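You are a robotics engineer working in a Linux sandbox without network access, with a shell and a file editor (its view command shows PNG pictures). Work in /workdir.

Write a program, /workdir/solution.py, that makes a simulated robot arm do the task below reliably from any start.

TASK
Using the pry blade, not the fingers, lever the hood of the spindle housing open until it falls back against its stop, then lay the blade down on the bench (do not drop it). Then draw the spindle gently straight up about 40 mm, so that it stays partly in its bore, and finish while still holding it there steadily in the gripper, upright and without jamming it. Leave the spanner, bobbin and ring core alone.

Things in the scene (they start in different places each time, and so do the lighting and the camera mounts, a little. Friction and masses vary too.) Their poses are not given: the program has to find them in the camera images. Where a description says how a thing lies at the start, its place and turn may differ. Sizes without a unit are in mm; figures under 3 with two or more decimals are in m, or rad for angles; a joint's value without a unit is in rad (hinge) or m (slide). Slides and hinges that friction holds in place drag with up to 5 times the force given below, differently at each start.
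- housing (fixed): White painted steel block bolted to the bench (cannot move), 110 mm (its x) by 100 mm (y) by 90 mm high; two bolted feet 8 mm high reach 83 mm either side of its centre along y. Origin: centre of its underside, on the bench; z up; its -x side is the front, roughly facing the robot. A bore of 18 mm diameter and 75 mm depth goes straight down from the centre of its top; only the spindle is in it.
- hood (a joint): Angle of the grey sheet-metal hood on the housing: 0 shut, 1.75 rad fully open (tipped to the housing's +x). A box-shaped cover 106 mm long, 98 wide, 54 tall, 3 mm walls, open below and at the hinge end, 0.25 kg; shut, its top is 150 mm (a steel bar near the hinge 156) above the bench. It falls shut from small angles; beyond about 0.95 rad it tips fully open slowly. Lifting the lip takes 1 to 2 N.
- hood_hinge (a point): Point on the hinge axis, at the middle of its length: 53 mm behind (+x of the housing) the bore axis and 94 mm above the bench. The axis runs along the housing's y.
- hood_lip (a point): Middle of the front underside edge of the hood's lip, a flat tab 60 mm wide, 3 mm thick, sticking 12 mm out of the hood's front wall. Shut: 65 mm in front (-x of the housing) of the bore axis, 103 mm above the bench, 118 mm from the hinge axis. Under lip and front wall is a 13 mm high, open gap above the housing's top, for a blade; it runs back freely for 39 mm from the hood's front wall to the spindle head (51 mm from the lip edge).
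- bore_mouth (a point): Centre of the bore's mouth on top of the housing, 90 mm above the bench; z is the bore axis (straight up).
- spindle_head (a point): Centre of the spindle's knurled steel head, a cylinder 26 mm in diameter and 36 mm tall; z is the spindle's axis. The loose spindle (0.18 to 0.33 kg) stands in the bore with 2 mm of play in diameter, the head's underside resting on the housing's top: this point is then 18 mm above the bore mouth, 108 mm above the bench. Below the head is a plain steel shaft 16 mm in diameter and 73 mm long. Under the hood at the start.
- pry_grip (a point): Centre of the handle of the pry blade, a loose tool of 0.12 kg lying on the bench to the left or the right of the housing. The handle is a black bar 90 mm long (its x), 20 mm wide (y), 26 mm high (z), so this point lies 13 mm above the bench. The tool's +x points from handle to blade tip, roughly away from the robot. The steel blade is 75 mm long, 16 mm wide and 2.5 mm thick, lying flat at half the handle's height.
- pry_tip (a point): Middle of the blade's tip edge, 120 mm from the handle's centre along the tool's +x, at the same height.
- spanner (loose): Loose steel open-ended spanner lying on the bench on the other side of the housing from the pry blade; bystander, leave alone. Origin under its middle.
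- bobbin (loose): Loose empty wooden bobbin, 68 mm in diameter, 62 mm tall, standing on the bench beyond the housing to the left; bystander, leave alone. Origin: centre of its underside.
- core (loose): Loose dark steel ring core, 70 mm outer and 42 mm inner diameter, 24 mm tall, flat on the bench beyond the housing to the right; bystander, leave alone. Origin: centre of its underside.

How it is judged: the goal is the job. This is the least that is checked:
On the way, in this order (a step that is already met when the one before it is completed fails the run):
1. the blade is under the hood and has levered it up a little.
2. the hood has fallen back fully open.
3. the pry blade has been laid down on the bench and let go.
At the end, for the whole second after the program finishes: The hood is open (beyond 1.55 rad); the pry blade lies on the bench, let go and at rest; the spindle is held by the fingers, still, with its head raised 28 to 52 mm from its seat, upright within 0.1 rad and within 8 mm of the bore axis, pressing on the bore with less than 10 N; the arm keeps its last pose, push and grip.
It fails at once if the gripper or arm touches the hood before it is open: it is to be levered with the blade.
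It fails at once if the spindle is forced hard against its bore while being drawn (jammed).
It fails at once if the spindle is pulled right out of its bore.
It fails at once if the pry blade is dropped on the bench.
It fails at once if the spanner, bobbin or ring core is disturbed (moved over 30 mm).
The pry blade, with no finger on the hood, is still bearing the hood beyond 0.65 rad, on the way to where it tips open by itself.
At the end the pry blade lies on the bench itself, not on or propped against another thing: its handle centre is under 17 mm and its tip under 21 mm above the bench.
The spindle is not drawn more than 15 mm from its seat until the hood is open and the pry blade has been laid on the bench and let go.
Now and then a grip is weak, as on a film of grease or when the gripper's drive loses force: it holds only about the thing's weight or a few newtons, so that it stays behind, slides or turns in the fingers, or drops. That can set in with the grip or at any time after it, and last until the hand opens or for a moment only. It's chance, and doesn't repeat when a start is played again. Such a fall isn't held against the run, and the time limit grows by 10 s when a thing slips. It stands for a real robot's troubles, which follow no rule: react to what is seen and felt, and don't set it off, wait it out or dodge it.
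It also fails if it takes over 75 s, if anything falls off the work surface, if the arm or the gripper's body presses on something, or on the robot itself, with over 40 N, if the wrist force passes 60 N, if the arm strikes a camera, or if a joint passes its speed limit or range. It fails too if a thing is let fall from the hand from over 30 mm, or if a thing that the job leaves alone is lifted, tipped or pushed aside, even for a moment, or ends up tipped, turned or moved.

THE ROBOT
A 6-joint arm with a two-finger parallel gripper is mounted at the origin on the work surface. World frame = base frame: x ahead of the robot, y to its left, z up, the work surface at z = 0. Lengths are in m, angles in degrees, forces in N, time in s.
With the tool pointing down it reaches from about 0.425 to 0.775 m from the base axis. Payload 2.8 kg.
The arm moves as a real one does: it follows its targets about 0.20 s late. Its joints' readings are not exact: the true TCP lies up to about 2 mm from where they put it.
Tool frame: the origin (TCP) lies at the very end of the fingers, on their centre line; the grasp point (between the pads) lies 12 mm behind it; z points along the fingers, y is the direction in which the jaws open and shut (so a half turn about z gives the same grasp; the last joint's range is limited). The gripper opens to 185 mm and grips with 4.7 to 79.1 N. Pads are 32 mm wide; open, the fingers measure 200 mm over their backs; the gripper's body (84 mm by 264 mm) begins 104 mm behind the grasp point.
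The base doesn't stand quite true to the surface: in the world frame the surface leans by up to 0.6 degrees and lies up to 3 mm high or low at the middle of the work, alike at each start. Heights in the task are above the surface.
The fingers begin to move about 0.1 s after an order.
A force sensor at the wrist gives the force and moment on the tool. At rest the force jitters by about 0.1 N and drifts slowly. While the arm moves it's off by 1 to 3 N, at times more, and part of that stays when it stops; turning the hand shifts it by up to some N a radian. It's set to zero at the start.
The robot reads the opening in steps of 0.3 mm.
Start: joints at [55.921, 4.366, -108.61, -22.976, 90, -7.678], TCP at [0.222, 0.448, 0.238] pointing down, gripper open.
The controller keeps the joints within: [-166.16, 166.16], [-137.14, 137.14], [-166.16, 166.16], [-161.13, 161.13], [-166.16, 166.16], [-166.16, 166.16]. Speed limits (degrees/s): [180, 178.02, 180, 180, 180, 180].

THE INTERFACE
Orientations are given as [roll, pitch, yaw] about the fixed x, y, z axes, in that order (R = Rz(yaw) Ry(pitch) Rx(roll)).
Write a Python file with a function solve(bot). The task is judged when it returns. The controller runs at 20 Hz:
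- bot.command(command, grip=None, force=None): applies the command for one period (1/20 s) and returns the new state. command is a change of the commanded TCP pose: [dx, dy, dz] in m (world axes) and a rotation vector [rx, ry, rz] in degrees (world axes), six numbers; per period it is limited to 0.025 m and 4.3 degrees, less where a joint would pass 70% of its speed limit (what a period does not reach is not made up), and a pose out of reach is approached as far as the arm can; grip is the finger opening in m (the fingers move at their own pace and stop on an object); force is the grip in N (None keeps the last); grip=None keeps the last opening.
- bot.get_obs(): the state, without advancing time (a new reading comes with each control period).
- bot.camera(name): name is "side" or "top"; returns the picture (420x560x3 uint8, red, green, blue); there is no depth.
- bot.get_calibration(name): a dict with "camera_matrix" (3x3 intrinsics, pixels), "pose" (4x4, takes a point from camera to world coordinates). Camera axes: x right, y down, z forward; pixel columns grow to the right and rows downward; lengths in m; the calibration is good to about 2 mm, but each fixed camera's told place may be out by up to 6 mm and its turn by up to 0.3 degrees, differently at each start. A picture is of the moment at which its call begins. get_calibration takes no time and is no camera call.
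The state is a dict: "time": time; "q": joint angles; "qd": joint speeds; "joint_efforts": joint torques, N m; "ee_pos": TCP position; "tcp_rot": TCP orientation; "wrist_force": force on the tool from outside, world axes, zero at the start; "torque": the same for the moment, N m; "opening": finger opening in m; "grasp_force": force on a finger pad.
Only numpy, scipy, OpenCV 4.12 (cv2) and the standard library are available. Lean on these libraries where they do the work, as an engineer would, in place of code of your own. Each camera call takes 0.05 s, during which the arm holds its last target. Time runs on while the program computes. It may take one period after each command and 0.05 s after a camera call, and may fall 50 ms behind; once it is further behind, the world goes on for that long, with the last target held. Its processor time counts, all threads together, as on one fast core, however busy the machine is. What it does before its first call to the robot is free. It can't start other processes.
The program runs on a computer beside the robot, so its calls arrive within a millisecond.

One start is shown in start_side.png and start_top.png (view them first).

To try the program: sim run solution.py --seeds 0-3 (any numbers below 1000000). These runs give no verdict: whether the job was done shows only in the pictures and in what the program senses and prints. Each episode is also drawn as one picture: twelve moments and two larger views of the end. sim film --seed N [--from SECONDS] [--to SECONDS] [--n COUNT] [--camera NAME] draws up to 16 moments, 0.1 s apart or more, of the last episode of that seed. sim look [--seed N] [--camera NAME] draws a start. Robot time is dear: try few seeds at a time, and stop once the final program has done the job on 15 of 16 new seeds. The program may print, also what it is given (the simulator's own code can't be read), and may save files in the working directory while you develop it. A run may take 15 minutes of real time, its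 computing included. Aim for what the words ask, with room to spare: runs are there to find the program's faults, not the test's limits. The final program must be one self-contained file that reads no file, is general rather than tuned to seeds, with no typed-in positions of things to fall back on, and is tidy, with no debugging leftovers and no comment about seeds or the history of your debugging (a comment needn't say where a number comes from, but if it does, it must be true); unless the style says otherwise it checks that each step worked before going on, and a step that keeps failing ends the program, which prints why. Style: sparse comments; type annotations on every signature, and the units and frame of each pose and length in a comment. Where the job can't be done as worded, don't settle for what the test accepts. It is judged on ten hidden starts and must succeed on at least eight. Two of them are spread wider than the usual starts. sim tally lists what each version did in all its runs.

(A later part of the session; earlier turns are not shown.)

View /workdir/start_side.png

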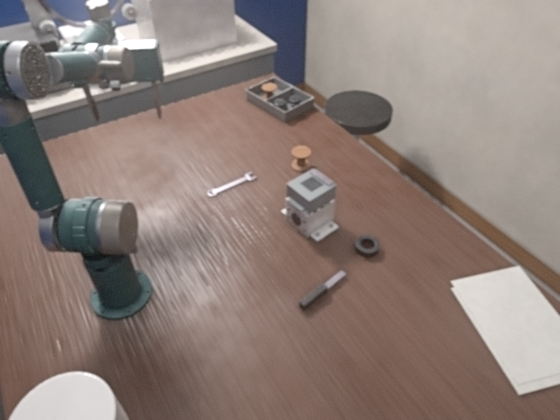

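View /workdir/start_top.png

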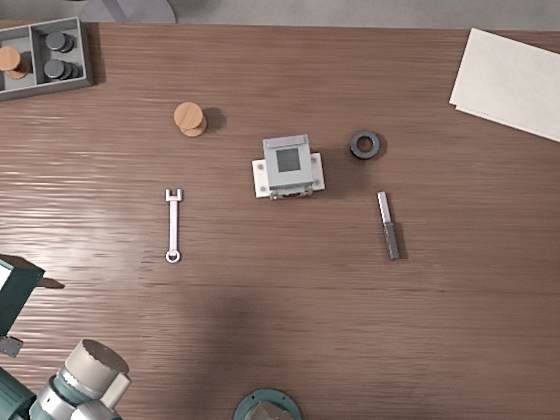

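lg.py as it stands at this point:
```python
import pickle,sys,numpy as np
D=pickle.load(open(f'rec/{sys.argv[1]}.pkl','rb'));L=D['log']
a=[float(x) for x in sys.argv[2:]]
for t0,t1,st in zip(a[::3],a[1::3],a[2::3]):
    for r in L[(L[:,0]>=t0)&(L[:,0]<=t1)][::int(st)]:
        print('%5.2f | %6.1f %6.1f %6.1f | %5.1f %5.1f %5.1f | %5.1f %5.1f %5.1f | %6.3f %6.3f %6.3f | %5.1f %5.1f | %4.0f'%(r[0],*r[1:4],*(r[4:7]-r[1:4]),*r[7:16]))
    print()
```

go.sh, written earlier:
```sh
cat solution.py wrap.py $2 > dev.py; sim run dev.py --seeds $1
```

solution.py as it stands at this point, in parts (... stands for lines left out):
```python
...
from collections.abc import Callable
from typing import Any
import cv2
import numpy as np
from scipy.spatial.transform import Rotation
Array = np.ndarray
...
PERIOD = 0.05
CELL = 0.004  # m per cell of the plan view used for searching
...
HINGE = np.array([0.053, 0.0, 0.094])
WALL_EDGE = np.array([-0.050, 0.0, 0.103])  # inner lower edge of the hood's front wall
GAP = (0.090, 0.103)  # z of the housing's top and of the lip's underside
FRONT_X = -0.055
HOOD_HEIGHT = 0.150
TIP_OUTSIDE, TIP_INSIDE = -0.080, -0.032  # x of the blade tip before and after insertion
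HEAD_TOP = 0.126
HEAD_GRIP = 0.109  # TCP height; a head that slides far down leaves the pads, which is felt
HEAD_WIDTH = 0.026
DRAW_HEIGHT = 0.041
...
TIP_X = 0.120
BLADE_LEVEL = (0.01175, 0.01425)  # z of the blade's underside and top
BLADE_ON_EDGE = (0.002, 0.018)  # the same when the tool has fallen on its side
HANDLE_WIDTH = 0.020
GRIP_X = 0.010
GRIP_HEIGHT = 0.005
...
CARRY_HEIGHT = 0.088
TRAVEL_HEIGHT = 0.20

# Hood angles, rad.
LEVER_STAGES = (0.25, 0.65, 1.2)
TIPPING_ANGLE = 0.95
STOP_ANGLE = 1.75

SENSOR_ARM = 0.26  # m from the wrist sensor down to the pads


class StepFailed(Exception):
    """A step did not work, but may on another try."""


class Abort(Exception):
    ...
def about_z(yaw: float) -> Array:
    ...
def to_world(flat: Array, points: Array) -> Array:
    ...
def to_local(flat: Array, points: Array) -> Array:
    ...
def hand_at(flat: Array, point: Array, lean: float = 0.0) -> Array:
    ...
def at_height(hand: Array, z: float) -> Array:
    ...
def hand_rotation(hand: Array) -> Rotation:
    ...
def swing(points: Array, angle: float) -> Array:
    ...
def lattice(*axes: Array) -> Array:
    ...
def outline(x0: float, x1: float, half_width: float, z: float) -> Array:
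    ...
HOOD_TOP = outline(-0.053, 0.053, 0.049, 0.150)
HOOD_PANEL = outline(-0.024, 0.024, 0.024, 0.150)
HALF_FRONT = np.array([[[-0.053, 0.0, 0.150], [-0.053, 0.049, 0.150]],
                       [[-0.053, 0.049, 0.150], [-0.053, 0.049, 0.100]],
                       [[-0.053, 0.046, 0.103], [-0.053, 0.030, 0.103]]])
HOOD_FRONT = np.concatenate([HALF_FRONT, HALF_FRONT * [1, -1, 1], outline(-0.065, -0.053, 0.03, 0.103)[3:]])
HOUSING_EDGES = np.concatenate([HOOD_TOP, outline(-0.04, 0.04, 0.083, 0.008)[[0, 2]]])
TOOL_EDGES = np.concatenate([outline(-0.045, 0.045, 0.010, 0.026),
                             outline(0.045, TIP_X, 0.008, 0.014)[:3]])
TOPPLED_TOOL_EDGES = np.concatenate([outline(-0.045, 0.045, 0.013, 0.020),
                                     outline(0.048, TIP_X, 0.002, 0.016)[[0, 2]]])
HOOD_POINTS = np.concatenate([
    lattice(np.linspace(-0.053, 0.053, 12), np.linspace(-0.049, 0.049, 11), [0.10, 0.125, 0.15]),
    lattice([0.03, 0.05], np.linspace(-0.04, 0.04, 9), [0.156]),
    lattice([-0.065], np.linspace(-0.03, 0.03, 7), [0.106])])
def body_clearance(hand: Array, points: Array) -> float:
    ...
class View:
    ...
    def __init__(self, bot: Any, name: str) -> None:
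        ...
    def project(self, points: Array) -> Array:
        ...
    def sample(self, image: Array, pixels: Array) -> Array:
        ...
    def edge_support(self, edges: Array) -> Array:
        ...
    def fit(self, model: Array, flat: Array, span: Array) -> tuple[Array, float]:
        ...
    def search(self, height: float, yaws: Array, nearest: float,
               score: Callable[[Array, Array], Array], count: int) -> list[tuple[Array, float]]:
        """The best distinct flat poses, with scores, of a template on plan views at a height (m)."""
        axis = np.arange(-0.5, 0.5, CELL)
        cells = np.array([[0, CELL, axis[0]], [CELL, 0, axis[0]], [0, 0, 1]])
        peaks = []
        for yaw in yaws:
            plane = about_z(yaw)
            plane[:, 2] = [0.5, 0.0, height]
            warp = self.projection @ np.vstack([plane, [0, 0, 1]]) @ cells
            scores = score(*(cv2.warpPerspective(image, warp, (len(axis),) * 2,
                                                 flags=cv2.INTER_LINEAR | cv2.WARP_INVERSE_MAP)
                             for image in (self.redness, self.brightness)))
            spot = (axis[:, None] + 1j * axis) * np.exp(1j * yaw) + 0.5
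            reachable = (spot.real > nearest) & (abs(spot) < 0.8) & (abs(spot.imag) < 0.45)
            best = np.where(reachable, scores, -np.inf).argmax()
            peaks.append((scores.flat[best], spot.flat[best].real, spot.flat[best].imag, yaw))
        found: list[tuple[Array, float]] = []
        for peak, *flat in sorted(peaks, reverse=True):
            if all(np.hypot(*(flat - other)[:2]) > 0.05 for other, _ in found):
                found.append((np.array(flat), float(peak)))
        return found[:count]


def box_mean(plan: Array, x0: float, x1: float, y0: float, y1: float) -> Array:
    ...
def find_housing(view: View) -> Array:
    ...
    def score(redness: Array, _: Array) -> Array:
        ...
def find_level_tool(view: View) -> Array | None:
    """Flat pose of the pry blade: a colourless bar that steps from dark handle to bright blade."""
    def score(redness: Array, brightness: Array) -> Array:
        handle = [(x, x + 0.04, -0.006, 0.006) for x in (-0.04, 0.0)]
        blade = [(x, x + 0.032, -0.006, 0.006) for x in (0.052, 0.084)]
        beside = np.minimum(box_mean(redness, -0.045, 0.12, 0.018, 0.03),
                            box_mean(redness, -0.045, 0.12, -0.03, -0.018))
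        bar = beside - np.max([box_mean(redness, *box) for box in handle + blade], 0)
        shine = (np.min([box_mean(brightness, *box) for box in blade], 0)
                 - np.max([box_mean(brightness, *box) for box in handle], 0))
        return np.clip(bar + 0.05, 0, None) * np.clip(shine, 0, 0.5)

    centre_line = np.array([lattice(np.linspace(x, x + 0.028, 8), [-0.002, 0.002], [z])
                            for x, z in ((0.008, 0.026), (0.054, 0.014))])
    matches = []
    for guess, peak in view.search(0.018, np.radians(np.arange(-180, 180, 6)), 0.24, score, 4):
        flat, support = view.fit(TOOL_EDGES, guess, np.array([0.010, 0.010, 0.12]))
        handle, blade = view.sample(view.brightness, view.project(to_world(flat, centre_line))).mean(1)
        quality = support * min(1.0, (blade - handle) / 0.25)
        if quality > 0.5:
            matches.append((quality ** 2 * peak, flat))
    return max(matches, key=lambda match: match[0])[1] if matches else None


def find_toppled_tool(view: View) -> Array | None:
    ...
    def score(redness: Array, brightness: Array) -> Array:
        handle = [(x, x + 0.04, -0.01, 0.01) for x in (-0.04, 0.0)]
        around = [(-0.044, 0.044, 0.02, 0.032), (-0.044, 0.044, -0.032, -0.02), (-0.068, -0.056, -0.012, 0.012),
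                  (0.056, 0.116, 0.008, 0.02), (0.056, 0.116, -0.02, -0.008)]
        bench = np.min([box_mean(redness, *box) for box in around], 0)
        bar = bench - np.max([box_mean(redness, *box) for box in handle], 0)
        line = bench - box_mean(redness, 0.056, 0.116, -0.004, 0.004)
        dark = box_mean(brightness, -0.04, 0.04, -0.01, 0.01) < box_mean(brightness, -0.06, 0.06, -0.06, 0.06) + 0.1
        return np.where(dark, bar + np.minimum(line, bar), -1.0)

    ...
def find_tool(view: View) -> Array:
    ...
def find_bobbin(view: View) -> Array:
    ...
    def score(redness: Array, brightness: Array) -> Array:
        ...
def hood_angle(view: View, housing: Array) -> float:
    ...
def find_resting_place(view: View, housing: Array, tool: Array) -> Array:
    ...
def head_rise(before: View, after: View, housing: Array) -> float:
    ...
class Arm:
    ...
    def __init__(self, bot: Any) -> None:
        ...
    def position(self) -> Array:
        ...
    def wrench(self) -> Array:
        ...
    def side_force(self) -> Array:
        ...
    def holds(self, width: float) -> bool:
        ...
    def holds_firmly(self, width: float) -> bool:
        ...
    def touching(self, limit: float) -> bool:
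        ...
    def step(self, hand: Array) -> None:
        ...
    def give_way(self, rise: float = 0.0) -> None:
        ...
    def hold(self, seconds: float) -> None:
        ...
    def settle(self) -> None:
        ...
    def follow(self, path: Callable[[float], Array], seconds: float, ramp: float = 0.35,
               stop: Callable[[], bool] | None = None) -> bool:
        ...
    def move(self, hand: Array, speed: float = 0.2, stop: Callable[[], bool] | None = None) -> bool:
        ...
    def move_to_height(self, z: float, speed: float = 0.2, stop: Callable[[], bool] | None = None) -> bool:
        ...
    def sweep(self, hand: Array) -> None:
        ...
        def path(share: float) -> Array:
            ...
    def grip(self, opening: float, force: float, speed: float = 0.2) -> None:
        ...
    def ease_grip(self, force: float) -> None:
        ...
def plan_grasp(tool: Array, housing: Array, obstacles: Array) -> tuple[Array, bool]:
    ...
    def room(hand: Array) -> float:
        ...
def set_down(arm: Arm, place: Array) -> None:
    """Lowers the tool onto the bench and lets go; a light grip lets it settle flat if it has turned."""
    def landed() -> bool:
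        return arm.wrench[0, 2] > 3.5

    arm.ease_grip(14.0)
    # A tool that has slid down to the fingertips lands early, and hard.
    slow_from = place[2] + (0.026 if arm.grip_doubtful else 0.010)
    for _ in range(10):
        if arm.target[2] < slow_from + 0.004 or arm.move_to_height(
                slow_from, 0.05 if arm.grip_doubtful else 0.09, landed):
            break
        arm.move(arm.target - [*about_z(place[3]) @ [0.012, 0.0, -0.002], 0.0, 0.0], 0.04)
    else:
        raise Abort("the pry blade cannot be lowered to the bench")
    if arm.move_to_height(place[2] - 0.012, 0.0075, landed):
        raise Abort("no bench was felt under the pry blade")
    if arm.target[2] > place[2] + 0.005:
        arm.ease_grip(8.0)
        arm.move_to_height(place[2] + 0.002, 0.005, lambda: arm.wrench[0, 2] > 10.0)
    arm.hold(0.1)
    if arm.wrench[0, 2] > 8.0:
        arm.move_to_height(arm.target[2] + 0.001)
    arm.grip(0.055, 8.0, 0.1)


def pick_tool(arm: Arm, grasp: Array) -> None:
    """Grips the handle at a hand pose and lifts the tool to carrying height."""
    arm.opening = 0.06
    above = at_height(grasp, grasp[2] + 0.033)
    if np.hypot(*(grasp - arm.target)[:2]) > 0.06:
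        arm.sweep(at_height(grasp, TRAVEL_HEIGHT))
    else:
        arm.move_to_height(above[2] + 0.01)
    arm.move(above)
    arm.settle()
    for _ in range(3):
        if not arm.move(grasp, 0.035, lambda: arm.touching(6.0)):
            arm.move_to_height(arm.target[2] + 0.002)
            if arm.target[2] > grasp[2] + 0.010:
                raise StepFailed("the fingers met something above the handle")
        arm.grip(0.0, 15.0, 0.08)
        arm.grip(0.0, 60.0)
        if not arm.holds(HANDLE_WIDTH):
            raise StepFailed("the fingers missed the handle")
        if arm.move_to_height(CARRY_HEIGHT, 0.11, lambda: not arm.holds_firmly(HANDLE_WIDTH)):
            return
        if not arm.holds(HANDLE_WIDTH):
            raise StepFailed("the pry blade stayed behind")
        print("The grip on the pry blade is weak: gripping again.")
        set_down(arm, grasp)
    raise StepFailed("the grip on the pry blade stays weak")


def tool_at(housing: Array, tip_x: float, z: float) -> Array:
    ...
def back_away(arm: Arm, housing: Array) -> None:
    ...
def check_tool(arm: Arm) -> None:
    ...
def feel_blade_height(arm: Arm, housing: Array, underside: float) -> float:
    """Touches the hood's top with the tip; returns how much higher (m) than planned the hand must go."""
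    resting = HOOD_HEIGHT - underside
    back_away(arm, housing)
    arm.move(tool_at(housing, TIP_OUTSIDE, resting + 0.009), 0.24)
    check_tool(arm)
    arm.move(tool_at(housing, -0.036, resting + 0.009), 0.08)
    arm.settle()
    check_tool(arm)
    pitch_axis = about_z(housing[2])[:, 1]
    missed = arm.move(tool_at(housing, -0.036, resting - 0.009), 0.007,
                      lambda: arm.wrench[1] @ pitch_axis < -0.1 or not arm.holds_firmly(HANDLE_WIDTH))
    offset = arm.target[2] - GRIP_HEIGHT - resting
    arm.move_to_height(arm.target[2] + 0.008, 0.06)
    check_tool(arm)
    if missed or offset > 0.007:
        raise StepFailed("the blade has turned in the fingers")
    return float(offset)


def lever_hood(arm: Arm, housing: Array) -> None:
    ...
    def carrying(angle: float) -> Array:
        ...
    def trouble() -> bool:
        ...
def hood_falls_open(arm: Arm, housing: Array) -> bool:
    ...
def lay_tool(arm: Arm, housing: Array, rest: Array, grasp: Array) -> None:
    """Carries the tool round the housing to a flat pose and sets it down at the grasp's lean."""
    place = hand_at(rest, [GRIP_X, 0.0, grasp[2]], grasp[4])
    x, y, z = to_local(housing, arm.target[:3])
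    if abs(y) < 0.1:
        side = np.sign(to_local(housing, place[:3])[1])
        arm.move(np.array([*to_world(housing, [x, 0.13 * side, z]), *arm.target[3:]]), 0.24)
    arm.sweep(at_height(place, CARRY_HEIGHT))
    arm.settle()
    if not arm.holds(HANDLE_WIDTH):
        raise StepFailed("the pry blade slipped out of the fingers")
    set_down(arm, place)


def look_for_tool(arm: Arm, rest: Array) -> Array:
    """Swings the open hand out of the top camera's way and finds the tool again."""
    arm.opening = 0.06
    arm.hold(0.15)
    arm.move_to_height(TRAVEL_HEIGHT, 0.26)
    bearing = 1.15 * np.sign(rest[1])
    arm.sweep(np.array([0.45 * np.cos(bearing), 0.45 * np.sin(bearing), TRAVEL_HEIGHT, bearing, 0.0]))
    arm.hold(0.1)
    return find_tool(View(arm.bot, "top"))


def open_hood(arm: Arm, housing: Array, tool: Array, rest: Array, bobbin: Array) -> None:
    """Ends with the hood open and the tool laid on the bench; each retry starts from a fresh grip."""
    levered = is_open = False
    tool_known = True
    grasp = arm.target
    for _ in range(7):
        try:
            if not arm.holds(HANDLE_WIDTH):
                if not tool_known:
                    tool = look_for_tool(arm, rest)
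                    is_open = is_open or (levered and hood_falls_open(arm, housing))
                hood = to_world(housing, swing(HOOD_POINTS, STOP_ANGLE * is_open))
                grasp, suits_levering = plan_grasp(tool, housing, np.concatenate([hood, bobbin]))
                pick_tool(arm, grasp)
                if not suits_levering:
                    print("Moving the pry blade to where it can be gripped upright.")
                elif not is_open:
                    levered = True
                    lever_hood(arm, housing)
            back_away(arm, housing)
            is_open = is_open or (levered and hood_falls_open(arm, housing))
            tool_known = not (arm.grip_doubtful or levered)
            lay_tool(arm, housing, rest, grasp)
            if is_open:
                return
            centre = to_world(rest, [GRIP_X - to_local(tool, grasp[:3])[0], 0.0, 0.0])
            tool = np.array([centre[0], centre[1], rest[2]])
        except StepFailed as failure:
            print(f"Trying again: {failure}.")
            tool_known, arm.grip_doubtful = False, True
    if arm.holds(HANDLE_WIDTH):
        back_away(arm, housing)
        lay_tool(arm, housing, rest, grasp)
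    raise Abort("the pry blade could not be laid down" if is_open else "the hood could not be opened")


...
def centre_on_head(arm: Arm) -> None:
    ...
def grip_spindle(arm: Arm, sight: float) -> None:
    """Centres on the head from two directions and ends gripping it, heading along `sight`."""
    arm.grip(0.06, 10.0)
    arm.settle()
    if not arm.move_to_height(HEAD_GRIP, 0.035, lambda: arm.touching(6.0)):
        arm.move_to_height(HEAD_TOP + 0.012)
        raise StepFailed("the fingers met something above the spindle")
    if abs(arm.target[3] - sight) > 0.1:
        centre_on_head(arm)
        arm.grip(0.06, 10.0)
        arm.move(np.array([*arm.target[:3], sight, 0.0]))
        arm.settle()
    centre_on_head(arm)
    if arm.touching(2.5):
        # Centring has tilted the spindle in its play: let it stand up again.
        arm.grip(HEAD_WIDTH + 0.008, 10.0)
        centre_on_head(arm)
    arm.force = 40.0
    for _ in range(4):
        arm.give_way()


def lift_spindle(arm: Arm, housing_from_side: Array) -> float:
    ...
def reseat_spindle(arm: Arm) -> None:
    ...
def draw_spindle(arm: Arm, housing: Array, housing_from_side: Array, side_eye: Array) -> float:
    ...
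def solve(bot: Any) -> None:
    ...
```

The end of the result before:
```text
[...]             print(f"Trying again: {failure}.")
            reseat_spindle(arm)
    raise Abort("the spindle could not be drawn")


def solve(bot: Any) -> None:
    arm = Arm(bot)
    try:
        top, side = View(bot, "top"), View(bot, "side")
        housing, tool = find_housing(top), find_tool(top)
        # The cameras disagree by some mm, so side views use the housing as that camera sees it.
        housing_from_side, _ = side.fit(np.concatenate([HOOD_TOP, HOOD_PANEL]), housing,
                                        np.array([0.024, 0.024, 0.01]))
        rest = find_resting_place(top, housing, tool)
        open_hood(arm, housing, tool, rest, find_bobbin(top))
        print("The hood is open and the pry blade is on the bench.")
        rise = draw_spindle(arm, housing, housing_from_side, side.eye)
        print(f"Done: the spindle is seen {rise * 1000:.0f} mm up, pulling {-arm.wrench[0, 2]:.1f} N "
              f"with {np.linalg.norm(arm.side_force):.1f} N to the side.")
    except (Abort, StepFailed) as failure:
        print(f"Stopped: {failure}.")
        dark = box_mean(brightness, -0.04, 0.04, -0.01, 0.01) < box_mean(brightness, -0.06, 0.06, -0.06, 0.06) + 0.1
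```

```bash
cd /workdir; python3 - <<'E'
s=open('solution.py').read()
def rep(a,b):
    global s
    assert a in s,a
    s=s.replace(a,b)
i=s.index("    def landed()");j=s.index("    if arm.target[2] > place[2] + 0.005")
s=s[:i]+'''    def lower(height: float, speed: float) -> bool:
        """Goes down to a height (m) above the place; False if the tool lands first."""
        arrived = arm.move_to_height(place[2] + height, speed,
                                     lambda: arm.wrench[0, 2] > 3.5 or not arm.holds(HANDLE_WIDTH))
        if not arm.holds(HANDLE_WIDTH):
            raise StepFailed("the pry blade slipped out of the fingers")
        return arrived

    arm.ease_grip(14.0)
    # Creep over the handle's height: a tool that has slid down to the fingertips lands early, and hard.
    for _ in range(10):
        if arm.target[2] < place[2] + 0.028 or lower(0.024, 0.08):
            break
        arm.move(arm.target - [*about_z(place[3]) @ [0.012, 0.0, -0.002], 0.0, 0.0], 0.04)
    else:
        raise Abort("the pry blade cannot be lowered to the bench")
    if lower(-0.012, 0.009):
        raise Abort("no bench was felt under the pry blade")
'''+s[j:]
rep('''    if abs(y) < 0.1:
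        side = np.sign(to_local(housing, place[:3])[1])
''','''    side = np.sign(to_local(housing, place[:3])[1])
    if y * side < 0.1:
''')
rep('''    arm.settle()
    if not arm.holds(HANDLE_WIDTH):
        raise StepFailed("the pry blade slipped out of the fingers")
    set_down''','''    arm.settle()
    set_down''')
rep("arm.grip(0.06, 10.0)","arm.grip(HEAD_OPENING, 10.0)")
rep('''    arm.opening = 0.06
    arm.move_to_height(0.165)''','''    arm.opening = HEAD_OPENING
    arm.move_to_height(0.165)''')
rep("arm.opening = 0.06\n","arm.opening = HANDLE_OPENING\n")
rep("SENSOR_ARM =","# Finger openings on the way to a grip, m.\nHANDLE_OPENING = 0.060\nHEAD_OPENING = 0.066\n\nSENSOR_ARM =")
rep("tool_known, arm.grip_doubtful = False, True","tool_known = False")
rep('''        dark = box_mean(brightness, -0.04, 0.04, -0.01, 0.01) < box_mean(brightness, -0.06, 0.06, -0.06, 0.06) + 0.1
''','''        dark = (box_mean(brightness, -0.04, 0.04, -0.01, 0.01)
                < box_mean(brightness, -0.06, 0.06, -0.06, 0.06) + 0.1)
''')
rep('''of a template on plan views at a height (m)."""''','''of a template on plan views of the bench.

        The views are level cuts at world z = `height` (m); poses lie beyond world x = `nearest` (m).
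        """''')
rep('''"""Flat pose of the pry blade: a colourless bar that steps''','''"""Flat pose of the pry blade: a colourless bar that steps''')
open('solution.py','w').write(s)
E
sim run solution.py --seeds 1000-1007
```

```text
seed 1000: ran (40.92 s, 0.32 s of it while the program computed)
  peaks (forces smoothed over 0.04 s; joint_speed as a share of its limit): {'wrist_N': 14.45, 'joint_speed': 0.43}
  printed:
    The hood is open and the pry blade is on the bench.
    Done: the spindle is seen 40 mm up, pulling 2.1 N with 0.0 N to the side.
seed 1001: ran (40.28 s, 0.38 s of it while the program computed)
  peaks (forces smoothed over 0.04 s; joint_speed as a share of its limit): {'wrist_N': 12.25, 'joint_speed': 0.43}
  printed:
    The hood is open and the pry blade is on the bench.
    Done: the spindle is seen 43 mm up, pulling 2.7 N with 0.0 N to the side.
seed 1002: ran (41.96 s, 0.36 s of it while the program computed)
  peaks (forces smoothed over 0.04 s; joint_speed as a share of its limit): {'wrist_N': 16.42, 'joint_speed': 0.43}
  printed:
    The hood is open and the pry blade is on the bench.
    Done: the spindle is seen 41 mm up, pulling 2.7 N with 0.0 N to the side.
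seed 1003: ran (40.58 s, 0.33 s of it while the program computed)
  peaks (forces smoothed over 0.04 s; joint_speed as a share of its limit): {'wrist_N': 10.73, 'joint_speed': 0.43}
  printed:
    The hood is open and the pry blade is on the bench.
    Done: the spindle is seen 39 mm up, pulling 2.6 N with 0.0 N to the side.
seed 1004: ran (45.42 s, 0.22 s of it while the program computed)
  peaks (forces smoothed over 0.04 s; joint_speed as a share of its limit): {'wrist_N': 36.64, 'joint_speed': 0.43}
  printed:
    The grip on the pry blade is weak: gripping again.
    The hood is open and the pry blade is on the bench.
    Done: the spindle is seen 44 mm up, pulling 3.0 N with 0.0 N to the side.
seed 1005: ran (55.8 s, 0.3 s of it while the program computed)
  peaks (forces smoothed over 0.04 s; joint_speed as a share of its limit): {'wrist_N': 15.74, 'joint_speed': 0.43}
  printed:
    Moving the pry blade to where it can be gripped upright.
    The hood is open and the pry blade is on the bench.
    Done: the spindle is seen 42 mm up, pulling 3.3 N with 0.0 N to the side.
seed 1006: ran (40.23 s, 0.23 s of it while the program computed)
  peaks (forces smoothed over 0.04 s; joint_speed as a share of its limit): {'wrist_N': 14.1, 'joint_speed': 0.43}
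  printed:
    The hood is open and the pry blade is on the bench.
    Done: the spindle is seen 41 mm up, pulling 2.4 N with 0.1 N to the side.
seed 1007: ran (49.18 s, 0.23 s of it while the program computed)
  peaks (forces smoothed over 0.04 s; joint_speed as a share of its limit): {'wrist_N': 14.69, 'joint_speed': 0.44}
  printed:
    The hood is open and the pry blade is on the bench.
    Done: the spindle is seen 42 mm up, pulling 3.1 N with 0.1 N to the side.
seed 1000 drawn, picture: /workdir/pics/film_44_1000.png
seed 1001 drawn, picture: /workdir/pics/film_44_1001.png
seed 1002 drawn, picture: /workdir/pics/film_44_1002.png
seed 1003 drawn, picture: /workdir/pics/film_44_1003.png
seed 1004 drawn, picture: /workdir/pics/film_44_1004.png
seed 1005 drawn, picture: /workdir/pics/film_44_1005.png
seed 1006 drawn, picture: /workdir/pics/film_44_1006.png
seed 1007 drawn, picture: /workdir/pics/film_44_1007.png
8 run
```

View /workdir/pics/film_44_1007.png

```bash
cd /workdir; sh go.sh 1007; sim tally | tail -4
```

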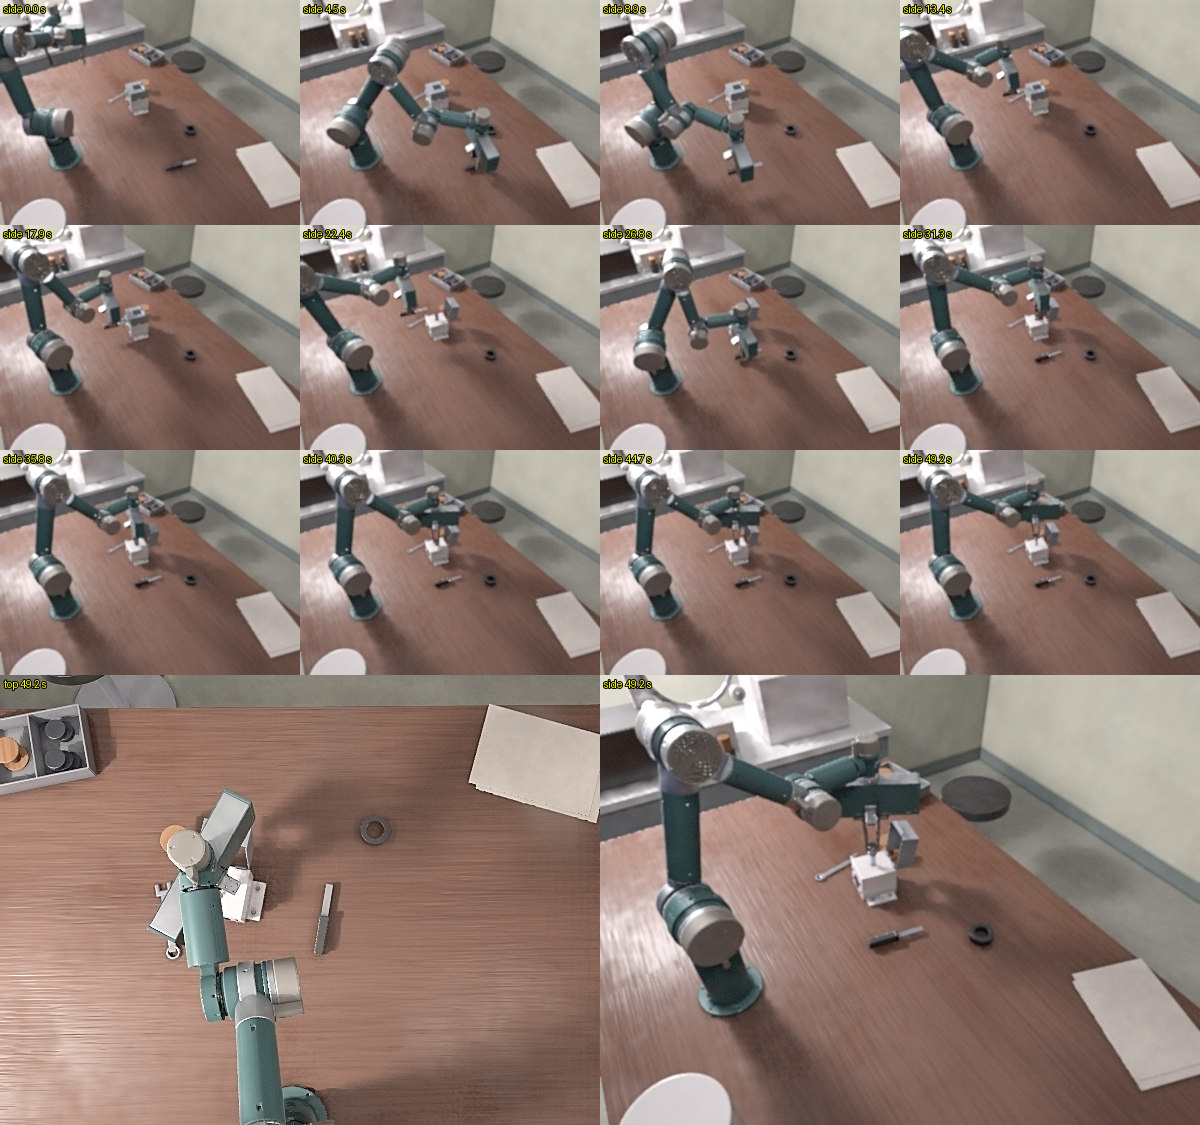

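```text
seed 1007: ran (45.86 s, 0.26 s of it while the program computed)
  peaks (forces smoothed over 0.04 s; joint_speed as a share of its limit): {'wrist_N': 14.79, 'joint_speed': 0.44}
  printed:
    [29.8] The hood is open and the pry blade is on the bench.
    [44.5] Done: the spindle is seen 40 mm up, pulling 3.0 N with 0.1 N to the side.
    rec 7624
seed 1007 drawn, picture: /workdir/pics/film_45_1007.png
1 run
version 10, dev.py: 3 runs, on seeds 20-21,147; peak wrist force 19 N, highest fall 102 mm, largest shift of a thing to be left alone 0 mm
version 11, dev.py: 2 runs, on seeds 22-23; peak wrist force 52 N, highest fall 59 mm, largest shift of a thing to be left alone 0 mm
version 12, solution.py as it stands: 8 runs, on seeds 1000-1007; peak wrist force 37 N, highest fall 0 mm, largest shift of a thing to be left alone 0 mm
version 13, dev.py: 1 runs, on seeds 1007; peak wrist force 15 N, highest fall 0 mm, largest shift of a thing to be left alone 0 mm
```

```bash
cd /workdir; python3 lg.py 7624 33.5 42 3
```

```bash
cd /workdir; sim run solution.py --seeds 1008-1015
```

```text
33.51 |  504.3  143.8  109.0 |   0.4   0.4   1.1 |   0.5   3.0   0.4 |  0.004 -0.024  0.110 |  59.9   0.0 |  -18
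33.66 |  504.3  143.8  109.0 |   0.4   0.4   0.9 |   0.6   3.1   0.4 |  0.006 -0.042  0.118 |  52.7   0.0 |  -18
33.81 |  504.3  143.8  109.0 |   0.3   0.4   0.8 |   0.7   3.0   0.3 |  0.004 -0.019  0.098 |  44.9   0.0 |  -18
33.96 |  504.3  143.8  109.0 |   0.3   0.4   0.8 |   0.6   2.9   0.5 |  0.012 -0.029  0.109 |  37.4   0.0 |  -18
34.11 |  504.3  143.8  109.0 |   0.3   0.4   0.8 |   0.6   3.6   0.5 |  0.126 -0.065  0.114 |  30.0   0.2 |  -18
34.26 |  504.4  144.1  109.0 |   0.6   0.8   1.2 |   1.4   6.5   3.1 |  0.850 -0.308  0.133 |  25.9   6.0 |  -18
34.41 |  504.5  144.5  109.0 |   0.4   0.4   1.2 |   1.6   5.8   3.2 |  0.752 -0.311  0.118 |  25.9   6.0 |  -18
34.56 |  504.7  144.8  109.0 |   0.3   0.2   1.2 |   1.9   5.3   6.0 |  0.562 -0.333  0.146 |  25.9   6.0 |  -18
34.71 |  504.8  145.0  109.0 |   0.1   0.2   1.1 |   2.1   5.1   7.6 |  0.458 -0.443  0.148 |  25.6   6.0 |  -18
34.86 |  505.1  145.2  109.0 |  -0.2   0.1   0.9 |   2.7   5.0   8.6 |  0.489 -0.616  0.134 |  25.6   6.0 |  -18
35.01 |  505.4  145.4  109.0 |  -0.6   0.1   0.8 |   3.6   5.6   9.8 |  0.599 -0.821  0.128 |  25.6   6.0 |  -18
35.16 |  505.6  145.6  109.0 |  -0.7  -0.0   0.7 |   1.1   4.3  10.1 |  0.261 -0.196  0.117 |  25.6   6.0 |  -18
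35.31 |  505.6  145.7  109.0 |  -0.5   0.0   0.7 |  -2.0   2.8  12.4 | -0.096  0.556  0.114 |  25.6   6.0 |  -18
35.46 |  505.3  145.6  109.0 |  -0.1   0.1   0.7 |  -2.3   2.6  12.6 | -0.184  0.632  0.111 |  25.6   6.0 |  -18
35.61 |  505.0  145.5  109.0 |   0.1   0.2   0.6 |  -2.4   2.4  12.6 | -0.181  0.623  0.111 |  25.6   6.0 |  -18
35.76 |  504.7  145.4  109.0 |   0.4   0.3   0.6 |  -2.4   2.5  12.6 | -0.182  0.626  0.097 |  25.6   6.0 |  -18
35.91 |  504.4  145.3  109.0 |   0.7   0.4   0.7 |  -2.3   2.5  12.6 | -0.185  0.631  0.111 |  25.6   6.0 |  -18
36.06 |  504.1  145.3  109.0 |   1.0   0.5   0.7 |  -2.3   2.4  12.5 | -0.193  0.632  0.100 |  25.6   6.0 |  -18
36.21 |  503.8  145.2  109.0 |   1.4   0.6   0.7 |  -2.2   2.3  12.6 | -0.197  0.632  0.111 |  25.6   6.0 |  -18
36.36 |  503.5  145.1  109.0 |   1.6   0.7   0.7 |  -2.4   2.5  12.5 | -0.180  0.621  0.112 |  25.6   6.0 |  -18
36.51 |  503.2  145.0  109.0 |   1.9   0.8   0.6 |  -2.4   2.5  12.7 | -0.190  0.628  0.113 |  25.6   6.0 |  -18
36.66 |  503.0  144.9  109.0 |   2.1   0.8   0.6 |   0.4   3.4  13.7 |  0.035 -0.061  0.120 |  25.6   6.0 |  -18
36.81 |  503.0  144.9  109.0 |   2.1   0.8   0.6 |   0.7   3.5  15.5 |  0.044 -0.154  0.134 |  25.6  10.0 |  -18
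36.96 |  503.0  144.9  109.0 |  -0.2   0.5  -1.3 |   0.5   3.0   0.4 |  0.008 -0.016  0.108 |  45.9   0.0 |  -18
37.11 |  503.0  144.9  109.0 |  -0.2   0.4  -1.0 |   0.5   3.0   0.2 | -0.000 -0.013  0.106 |  64.6   0.0 |  -18
37.26 |  503.0  144.9  109.0 |   0.1   0.4   0.0 |   0.4   2.9   0.3 | -0.011 -0.009  0.114 |  65.8   0.0 |  -18
37.41 |  503.0  144.9  109.0 |   0.2   0.4   0.5 |   0.5   3.0   0.3 | -0.001 -0.007  0.106 |  66.1   0.0 |  -18
37.56 |  503.0  144.9  109.0 |   0.3   0.4   0.7 |   0.6   2.7   0.6 |  0.008 -0.020  0.107 |  66.1   0.0 |  -15
37.71 |  503.0  144.9  109.0 |   0.3   0.4   0.7 |   0.2   3.4   0.5 |  0.007 -0.015  0.098 |  66.1   0.0 |   -9
37.86 |  503.0  144.9  109.0 |   0.3   0.4   0.7 |  -0.4   2.8  -0.1 |  0.011 -0.008  0.076 |  66.1   0.0 |    1
38.01 |  503.0  144.9  109.0 |   0.3   0.4   0.7 |  -0.3   2.0  -0.0 | -0.002 -0.001  0.052 |  66.1   0.0 |   11
38.16 |  503.0  144.9  109.0 |   0.3   0.4   0.7 |  -0.5   1.6   0.4 |  0.016  0.007  0.037 |  66.1   0.0 |   23
38.31 |  503.0  144.9  109.0 |   0.3   0.4   0.8 |  -1.0   1.1   0.1 |  0.014  0.010  0.023 |  66.1   0.0 |   34
38.46 |  503.0  144.9  109.0 |   0.3   0.4   0.8 |   0.3   1.0   0.3 |  0.012  0.006  0.014 |  66.1   0.0 |   45
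38.61 |  503.0  144.9  109.0 |   0.3   0.4   0.8 |  -0.3   0.7   0.1 |  0.001  0.004  0.010 |  66.1   0.0 |   55
38.76 |  503.0  144.9  109.0 |   0.3   0.4   0.8 |  -0.2   0.4   0.2 |  0.015  0.008  0.002 |  66.1   0.0 |   60
38.91 |  503.0  144.9  109.0 |   0.3   0.4   0.8 |  -0.0   0.2   0.1 |  0.011  0.012 -0.011 |  66.1   0.0 |   62
39.06 |  503.0  144.9  109.0 |   0.3   0.6   0.8 |  -0.1   0.3   0.2 | -0.003 -0.003 -0.009 |  62.4   0.0 |   62
39.21 |  503.0  144.9  109.0 |   0.2   0.8   0.8 |  -0.1   0.2   0.1 |  0.002  0.015  0.009 |  55.2   0.0 |   62
39.36 |  503.0  144.9  109.0 |   0.2   1.0   0.9 |  -0.2   0.1   0.2 |  0.014  0.001  0.003 |  47.7   0.0 |   62
39.51 |  503.0  144.9  109.0 |   0.2   1.0   0.9 |  -0.1   0.1   0.3 | -0.005  0.007 -0.000 |  39.9   0.0 |   62
39.66 |  503.1  144.9  109.0 |   0.5   0.8   1.2 |   5.6  -1.2   5.5 | -0.344 -1.445  0.014 |  32.8   2.7 |   62
39.81 |  504.2  144.6  109.0 |  -0.3   0.1   1.6 |  12.2  -2.4   1.5 | -0.650 -3.023  0.011 |  29.6   6.0 |   62
39.96 |  505.6  144.3  109.0 |  -1.5  -0.1   1.6 |  12.1  -2.4  -0.3 | -0.637 -2.993  0.027 |  29.0   6.0 |   62
40.11 |  507.0  144.0  109.0 |  -2.2  -0.2   2.0 |  11.5  -3.5  -5.9 | -0.863 -2.782 -0.002 |  26.8   5.9 |   62
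40.26 |  508.1  143.6  109.0 |  -2.5  -0.0   1.9 |   3.9  -1.0  -0.8 | -0.313 -0.970 -0.022 |  25.9   5.9 |   62
40.41 |  508.4  143.5  109.0 |  -2.0   0.3   1.4 |   1.0  -0.8   0.2 | -0.208 -0.293 -0.007 |  25.6   6.0 |   62
40.56 |  508.5  143.4  109.0 |  -0.9   0.6   1.0 |  -1.3  -0.1   2.8 | -0.069  0.278  0.015 |  25.0  40.0 |   62
40.71 |  508.3  143.4  109.0 |   0.0   0.8   1.0 |  -1.4  -0.1   3.5 | -0.026  0.316  0.002 |  25.0  40.0 |   62
40.91 |  508.2  143.4  109.4 |   0.4   0.8   0.6 |  -1.3   0.8   3.8 |  0.185  0.285  0.012 |  25.0  40.0 |   62
41.06 |  508.1  143.5  110.6 |   0.5   0.6  -0.5 |   0.2   1.3   4.0 |  0.322 -0.083  0.002 |  25.0  40.0 |   62
41.21 |  508.2  143.6  112.5 |   0.3   0.4  -2.5 |   1.3   0.7   5.2 |  0.170 -0.376  0.000 |  25.0  40.0 |   62
41.36 |  508.3  143.7  115.0 |  -1.3   0.1  -4.9 |   0.1  -0.3  -3.4 | -0.116 -0.223  0.001 |  25.0  40.0 |   62
41.51 |  508.4  143.6  118.1 |  -1.2   0.2  -5.0 |  -0.1   0.0  -3.0 | -0.007  0.019 -0.001 |  25.0  40.0 |   62
41.66 |  508.4  143.6  121.7 |  -0.3   0.3  -4.3 |  -0.1   0.3  -3.1 | -0.023  0.017 -0.008 |  25.0  40.0 |   62
41.81 |  508.4  143.6  125.5 |   0.0   0.4  -4.3 |  -0.0   0.1  -2.8 | -0.043  0.030 -0.008 |  25.0  40.0 |   62
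41.96 |  508.4  143.6  129.5 |   0.2   0.5  -4.3 |  -0.5  -0.2  -3.1 | -0.042  0.051  0.005 |  25.0  40.0 |   62
```

```text
seed 1008: ran (43.04 s, 0.44 s of it while the program computed)
  peaks (forces smoothed over 0.04 s; joint_speed as a share of its limit): {'wrist_N': 14.16, 'joint_speed': 0.43}
  printed:
    The grip on the pry blade is weak: gripping again.
    The hood is open and the pry blade is on the bench.
    Done: the spindle is seen 43 mm up, pulling 2.4 N with 0.1 N to the side.
seed 1009: ran (40.78 s, 0.42 s of it while the program computed)
  peaks (forces smoothed over 0.04 s; joint_speed as a share of its limit): {'wrist_N': 11.56, 'joint_speed': 0.43}
  printed:
    The hood is open and the pry blade is on the bench.
    Done: the spindle is seen 36 mm up, pulling 3.5 N with 1.4 N to the side.
seed 1010: ran (43.74 s, 0.34 s of it while the program computed)
  peaks (forces smoothed over 0.04 s; joint_speed as a share of its limit): {'wrist_N': 14.57, 'joint_speed': 0.43}
  printed:
    The hood is open and the pry blade is on the bench.
    Trying again: the grip on the spindle gave way.
    Done: the spindle is seen 45 mm up, pulling 2.4 N with 0.0 N to the side.
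seed 1011: ran (52.97 s, 0.37 s of it while the program computed)
  peaks (forces smoothed over 0.04 s; joint_speed as a share of its limit): {'wrist_N': 16.65, 'joint_speed': 0.43}
  printed:
    The grip on the pry blade is weak: gripping again.
    The grip on the pry blade is weak: gripping again.
    The hood is open and the pry blade is on the bench.
    Done: the spindle is seen 38 mm up, pulling 2.7 N with 0.0 N to the side.
seed 1012: ran (42.14 s, 0.34 s of it while the program computed)
  peaks (forces smoothed over 0.04 s; joint_speed as a share of its limit): {'wrist_N': 16.48, 'joint_speed': 0.43}
  printed:
    The hood is open and the pry blade is on the bench.
    Done: the spindle is seen 38 mm up, pulling 2.3 N with 0.0 N to the side.
seed 1013: ran (42.35 s, 0.3 s of it while the program computed)
  peaks (forces smoothed over 0.04 s; joint_speed as a share of its limit): {'wrist_N': 15.83, 'joint_speed': 0.58}
  printed:
    The hood is open and the pry blade is on the bench.
    Done: the spindle is seen 43 mm up, pulling 3.1 N with 0.0 N to the side.
seed 1014: ran (43.08 s, 0.23 s of it while the program computed)
  peaks (forces smoothed over 0.04 s; joint_speed as a share of its limit): {'wrist_N': 14.37, 'joint_speed': 0.41}
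  printed:
    The hood is open and the pry blade is on the bench.
    Done: the spindle is seen 39 mm up, pulling 2.8 N with 0.3 N to the side.
seed 1015: ran (40.72 s, 0.22 s of it while the program computed)
  peaks (forces smoothed over 0.04 s; joint_speed as a share of its limit): {'wrist_N': 14.75, 'joint_speed': 0.43}
  printed:
    The hood is open and the pry blade is on the bench.
    Done: the spindle is seen 37 mm up, pulling 2.5 N with 0.2 N to the side.
seed 1008 drawn, picture: /workdir/pics/film_53_1008.png
seed 1009 drawn, picture: /workdir/pics/film_53_1009.png
seed 1010 drawn, picture: /workdir/pics/film_53_1010.png
seed 1011 drawn, picture: /workdir/pics/film_53_1011.png
seed 1012 drawn, picture: /workdir/pics/film_53_1012.png
seed 1013 drawn, picture: /workdir/pics/film_53_1013.png
seed 1014 drawn, picture: /workdir/pics/film_53_1014.png
seed 1015 drawn, picture: /workdir/pics/film_53_1015.png
8 run
```

```bash
cd /workdir; python3 -c "
import cv2,glob,numpy as np
F=sorted(glob.glob('pics/film_44_*')+glob.glob('pics/film_53_*'))
a=[cv2.resize(cv2.imread(f)[760:1030,780:1060],None,fx=1.5,fy=1.5,interpolation=cv2.INTER_CUBIC) for f in F]
cv2.imwrite('pics/z.png',np.vstack([np.hstack(a[i:i+4]) for i in range(0,16,4)]))"; sim tally; grep -n "print\|DBG\|seed" solution.py; rm -f dev.py ex.py
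```

View /workdir/pics/z.png

```text
versions 1-1: 16 runs
version 2, ex.py: 1 runs, on seeds 0; peak wrist force 30 N, highest fall 0 mm, largest shift of a thing to be left alone 0 mm
version 3, dev.py: 1 runs, on seeds 0; peak wrist force 19 N, highest fall 0 mm, largest shift of a thing to be left alone 0 mm
version 4, dev.py: 4 runs, on seeds 122-125; peak wrist force 18 N, highest fall 0 mm, largest shift of a thing to be left alone 0 mm
version 5, dev.py: 5 runs, on seeds 144-148; peak wrist force 61 N, highest fall 33 mm, largest shift of a thing to be left alone 0 mm
version 6, ex.py: 1 runs, on seeds 146; peak wrist force 48 N, highest fall 0 mm, largest shift of a thing to be left alone 0 mm
version 7, dev.py: 1 runs, on seeds 147; peak wrist force 2 N, highest fall 96 mm, largest shift of a thing to be left alone 0 mm
version 8, dev.py: 1 runs, on seeds 145; peak wrist force 18 N, highest fall 0 mm, largest shift of a thing to be left alone 0 mm
version 9, dev.py: 1 runs, on seeds 146; peak wrist force 17 N, highest fall 1 mm, largest shift of a thing to be left alone 0 mm
version 10, dev.py: 3 runs, on seeds 20-21,147; peak wrist force 19 N, highest fall 102 mm, largest shift of a thing to be left alone 0 mm
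version 11, dev.py: 2 runs, on seeds 22-23; peak wrist force 52 N, highest fall 59 mm, largest shift of a thing to be left alone 0 mm
version 12, solution.py as it stands: 16 runs, on seeds 1000-1015; peak wrist force 37 N, highest fall 0 mm, largest shift of a thing to be left alone 0 mm
version 13, dev.py: 1 runs, on seeds 1007; peak wrist force 15 N, highest fall 0 mm, largest shift of a thing to be left alone 0 mm
321:    footprint = lattice(np.arange(-0.07, 0.15, CELL), np.arange(-0.05, 0.051, CELL), [0.01])
328:        covered = view.sample(clutter, view.project(to_world(flat, footprint))[None]).mean()
544:        print("The grip on the pry blade is weak: gripping again.")
671:                    print("Moving the pry blade to where it can be gripped upright.")
684:            print(f"Trying again: {failure}.")
772:            print(f"Trying again: {failure}.")
787:        print("The hood is open and the pry blade is on the bench.")
789:        print(f"Done: the spindle is seen {rise * 1000:.0f} mm up, pulling {-arm.wrench[0, 2]:.1f} N "
792:        print(f"Stopped: {failure}.")
```

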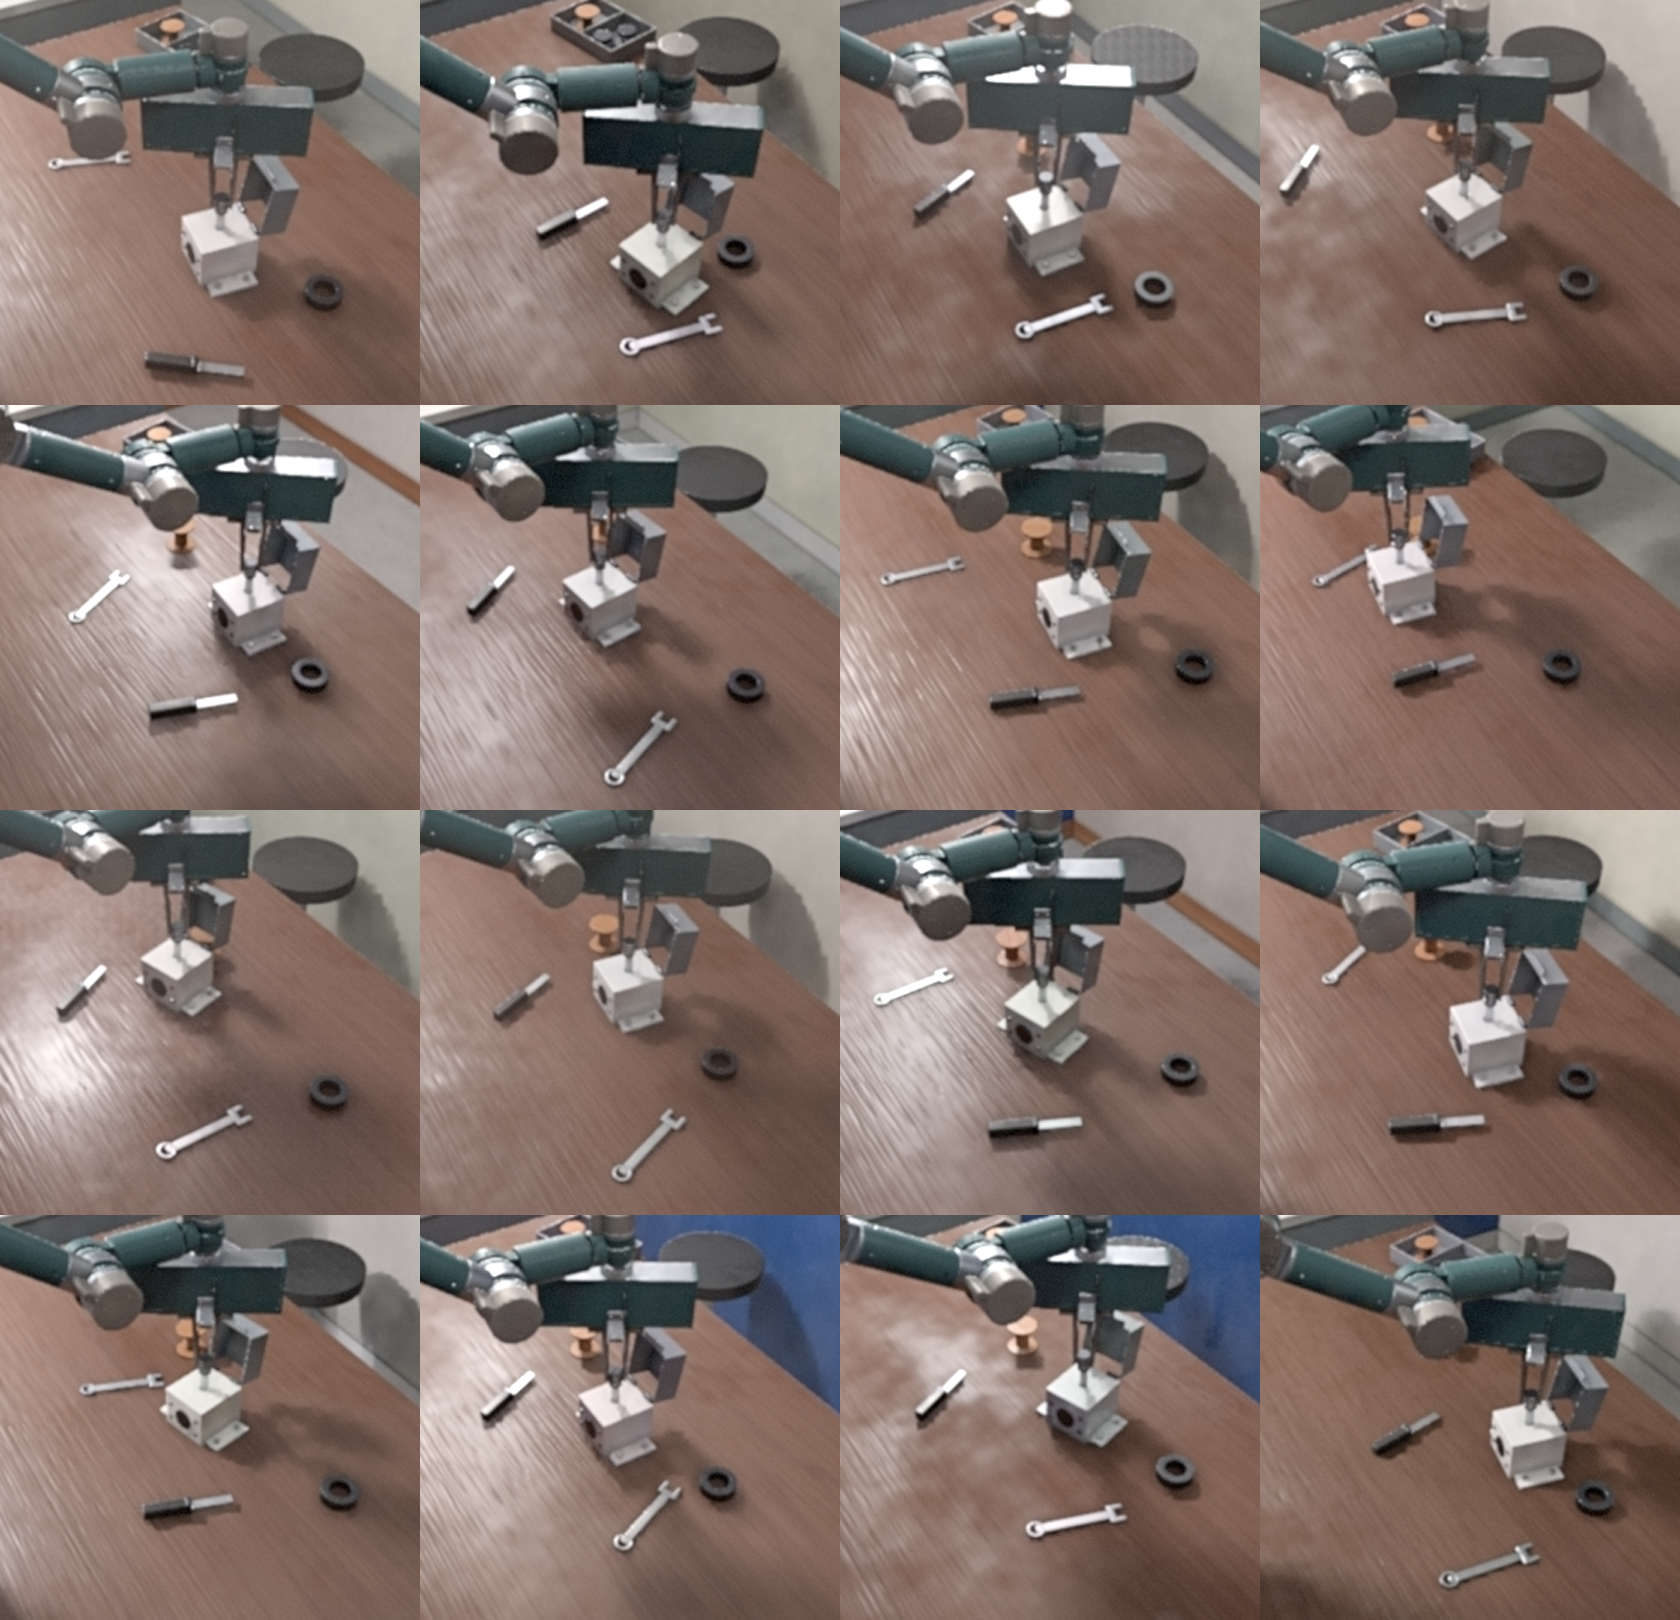

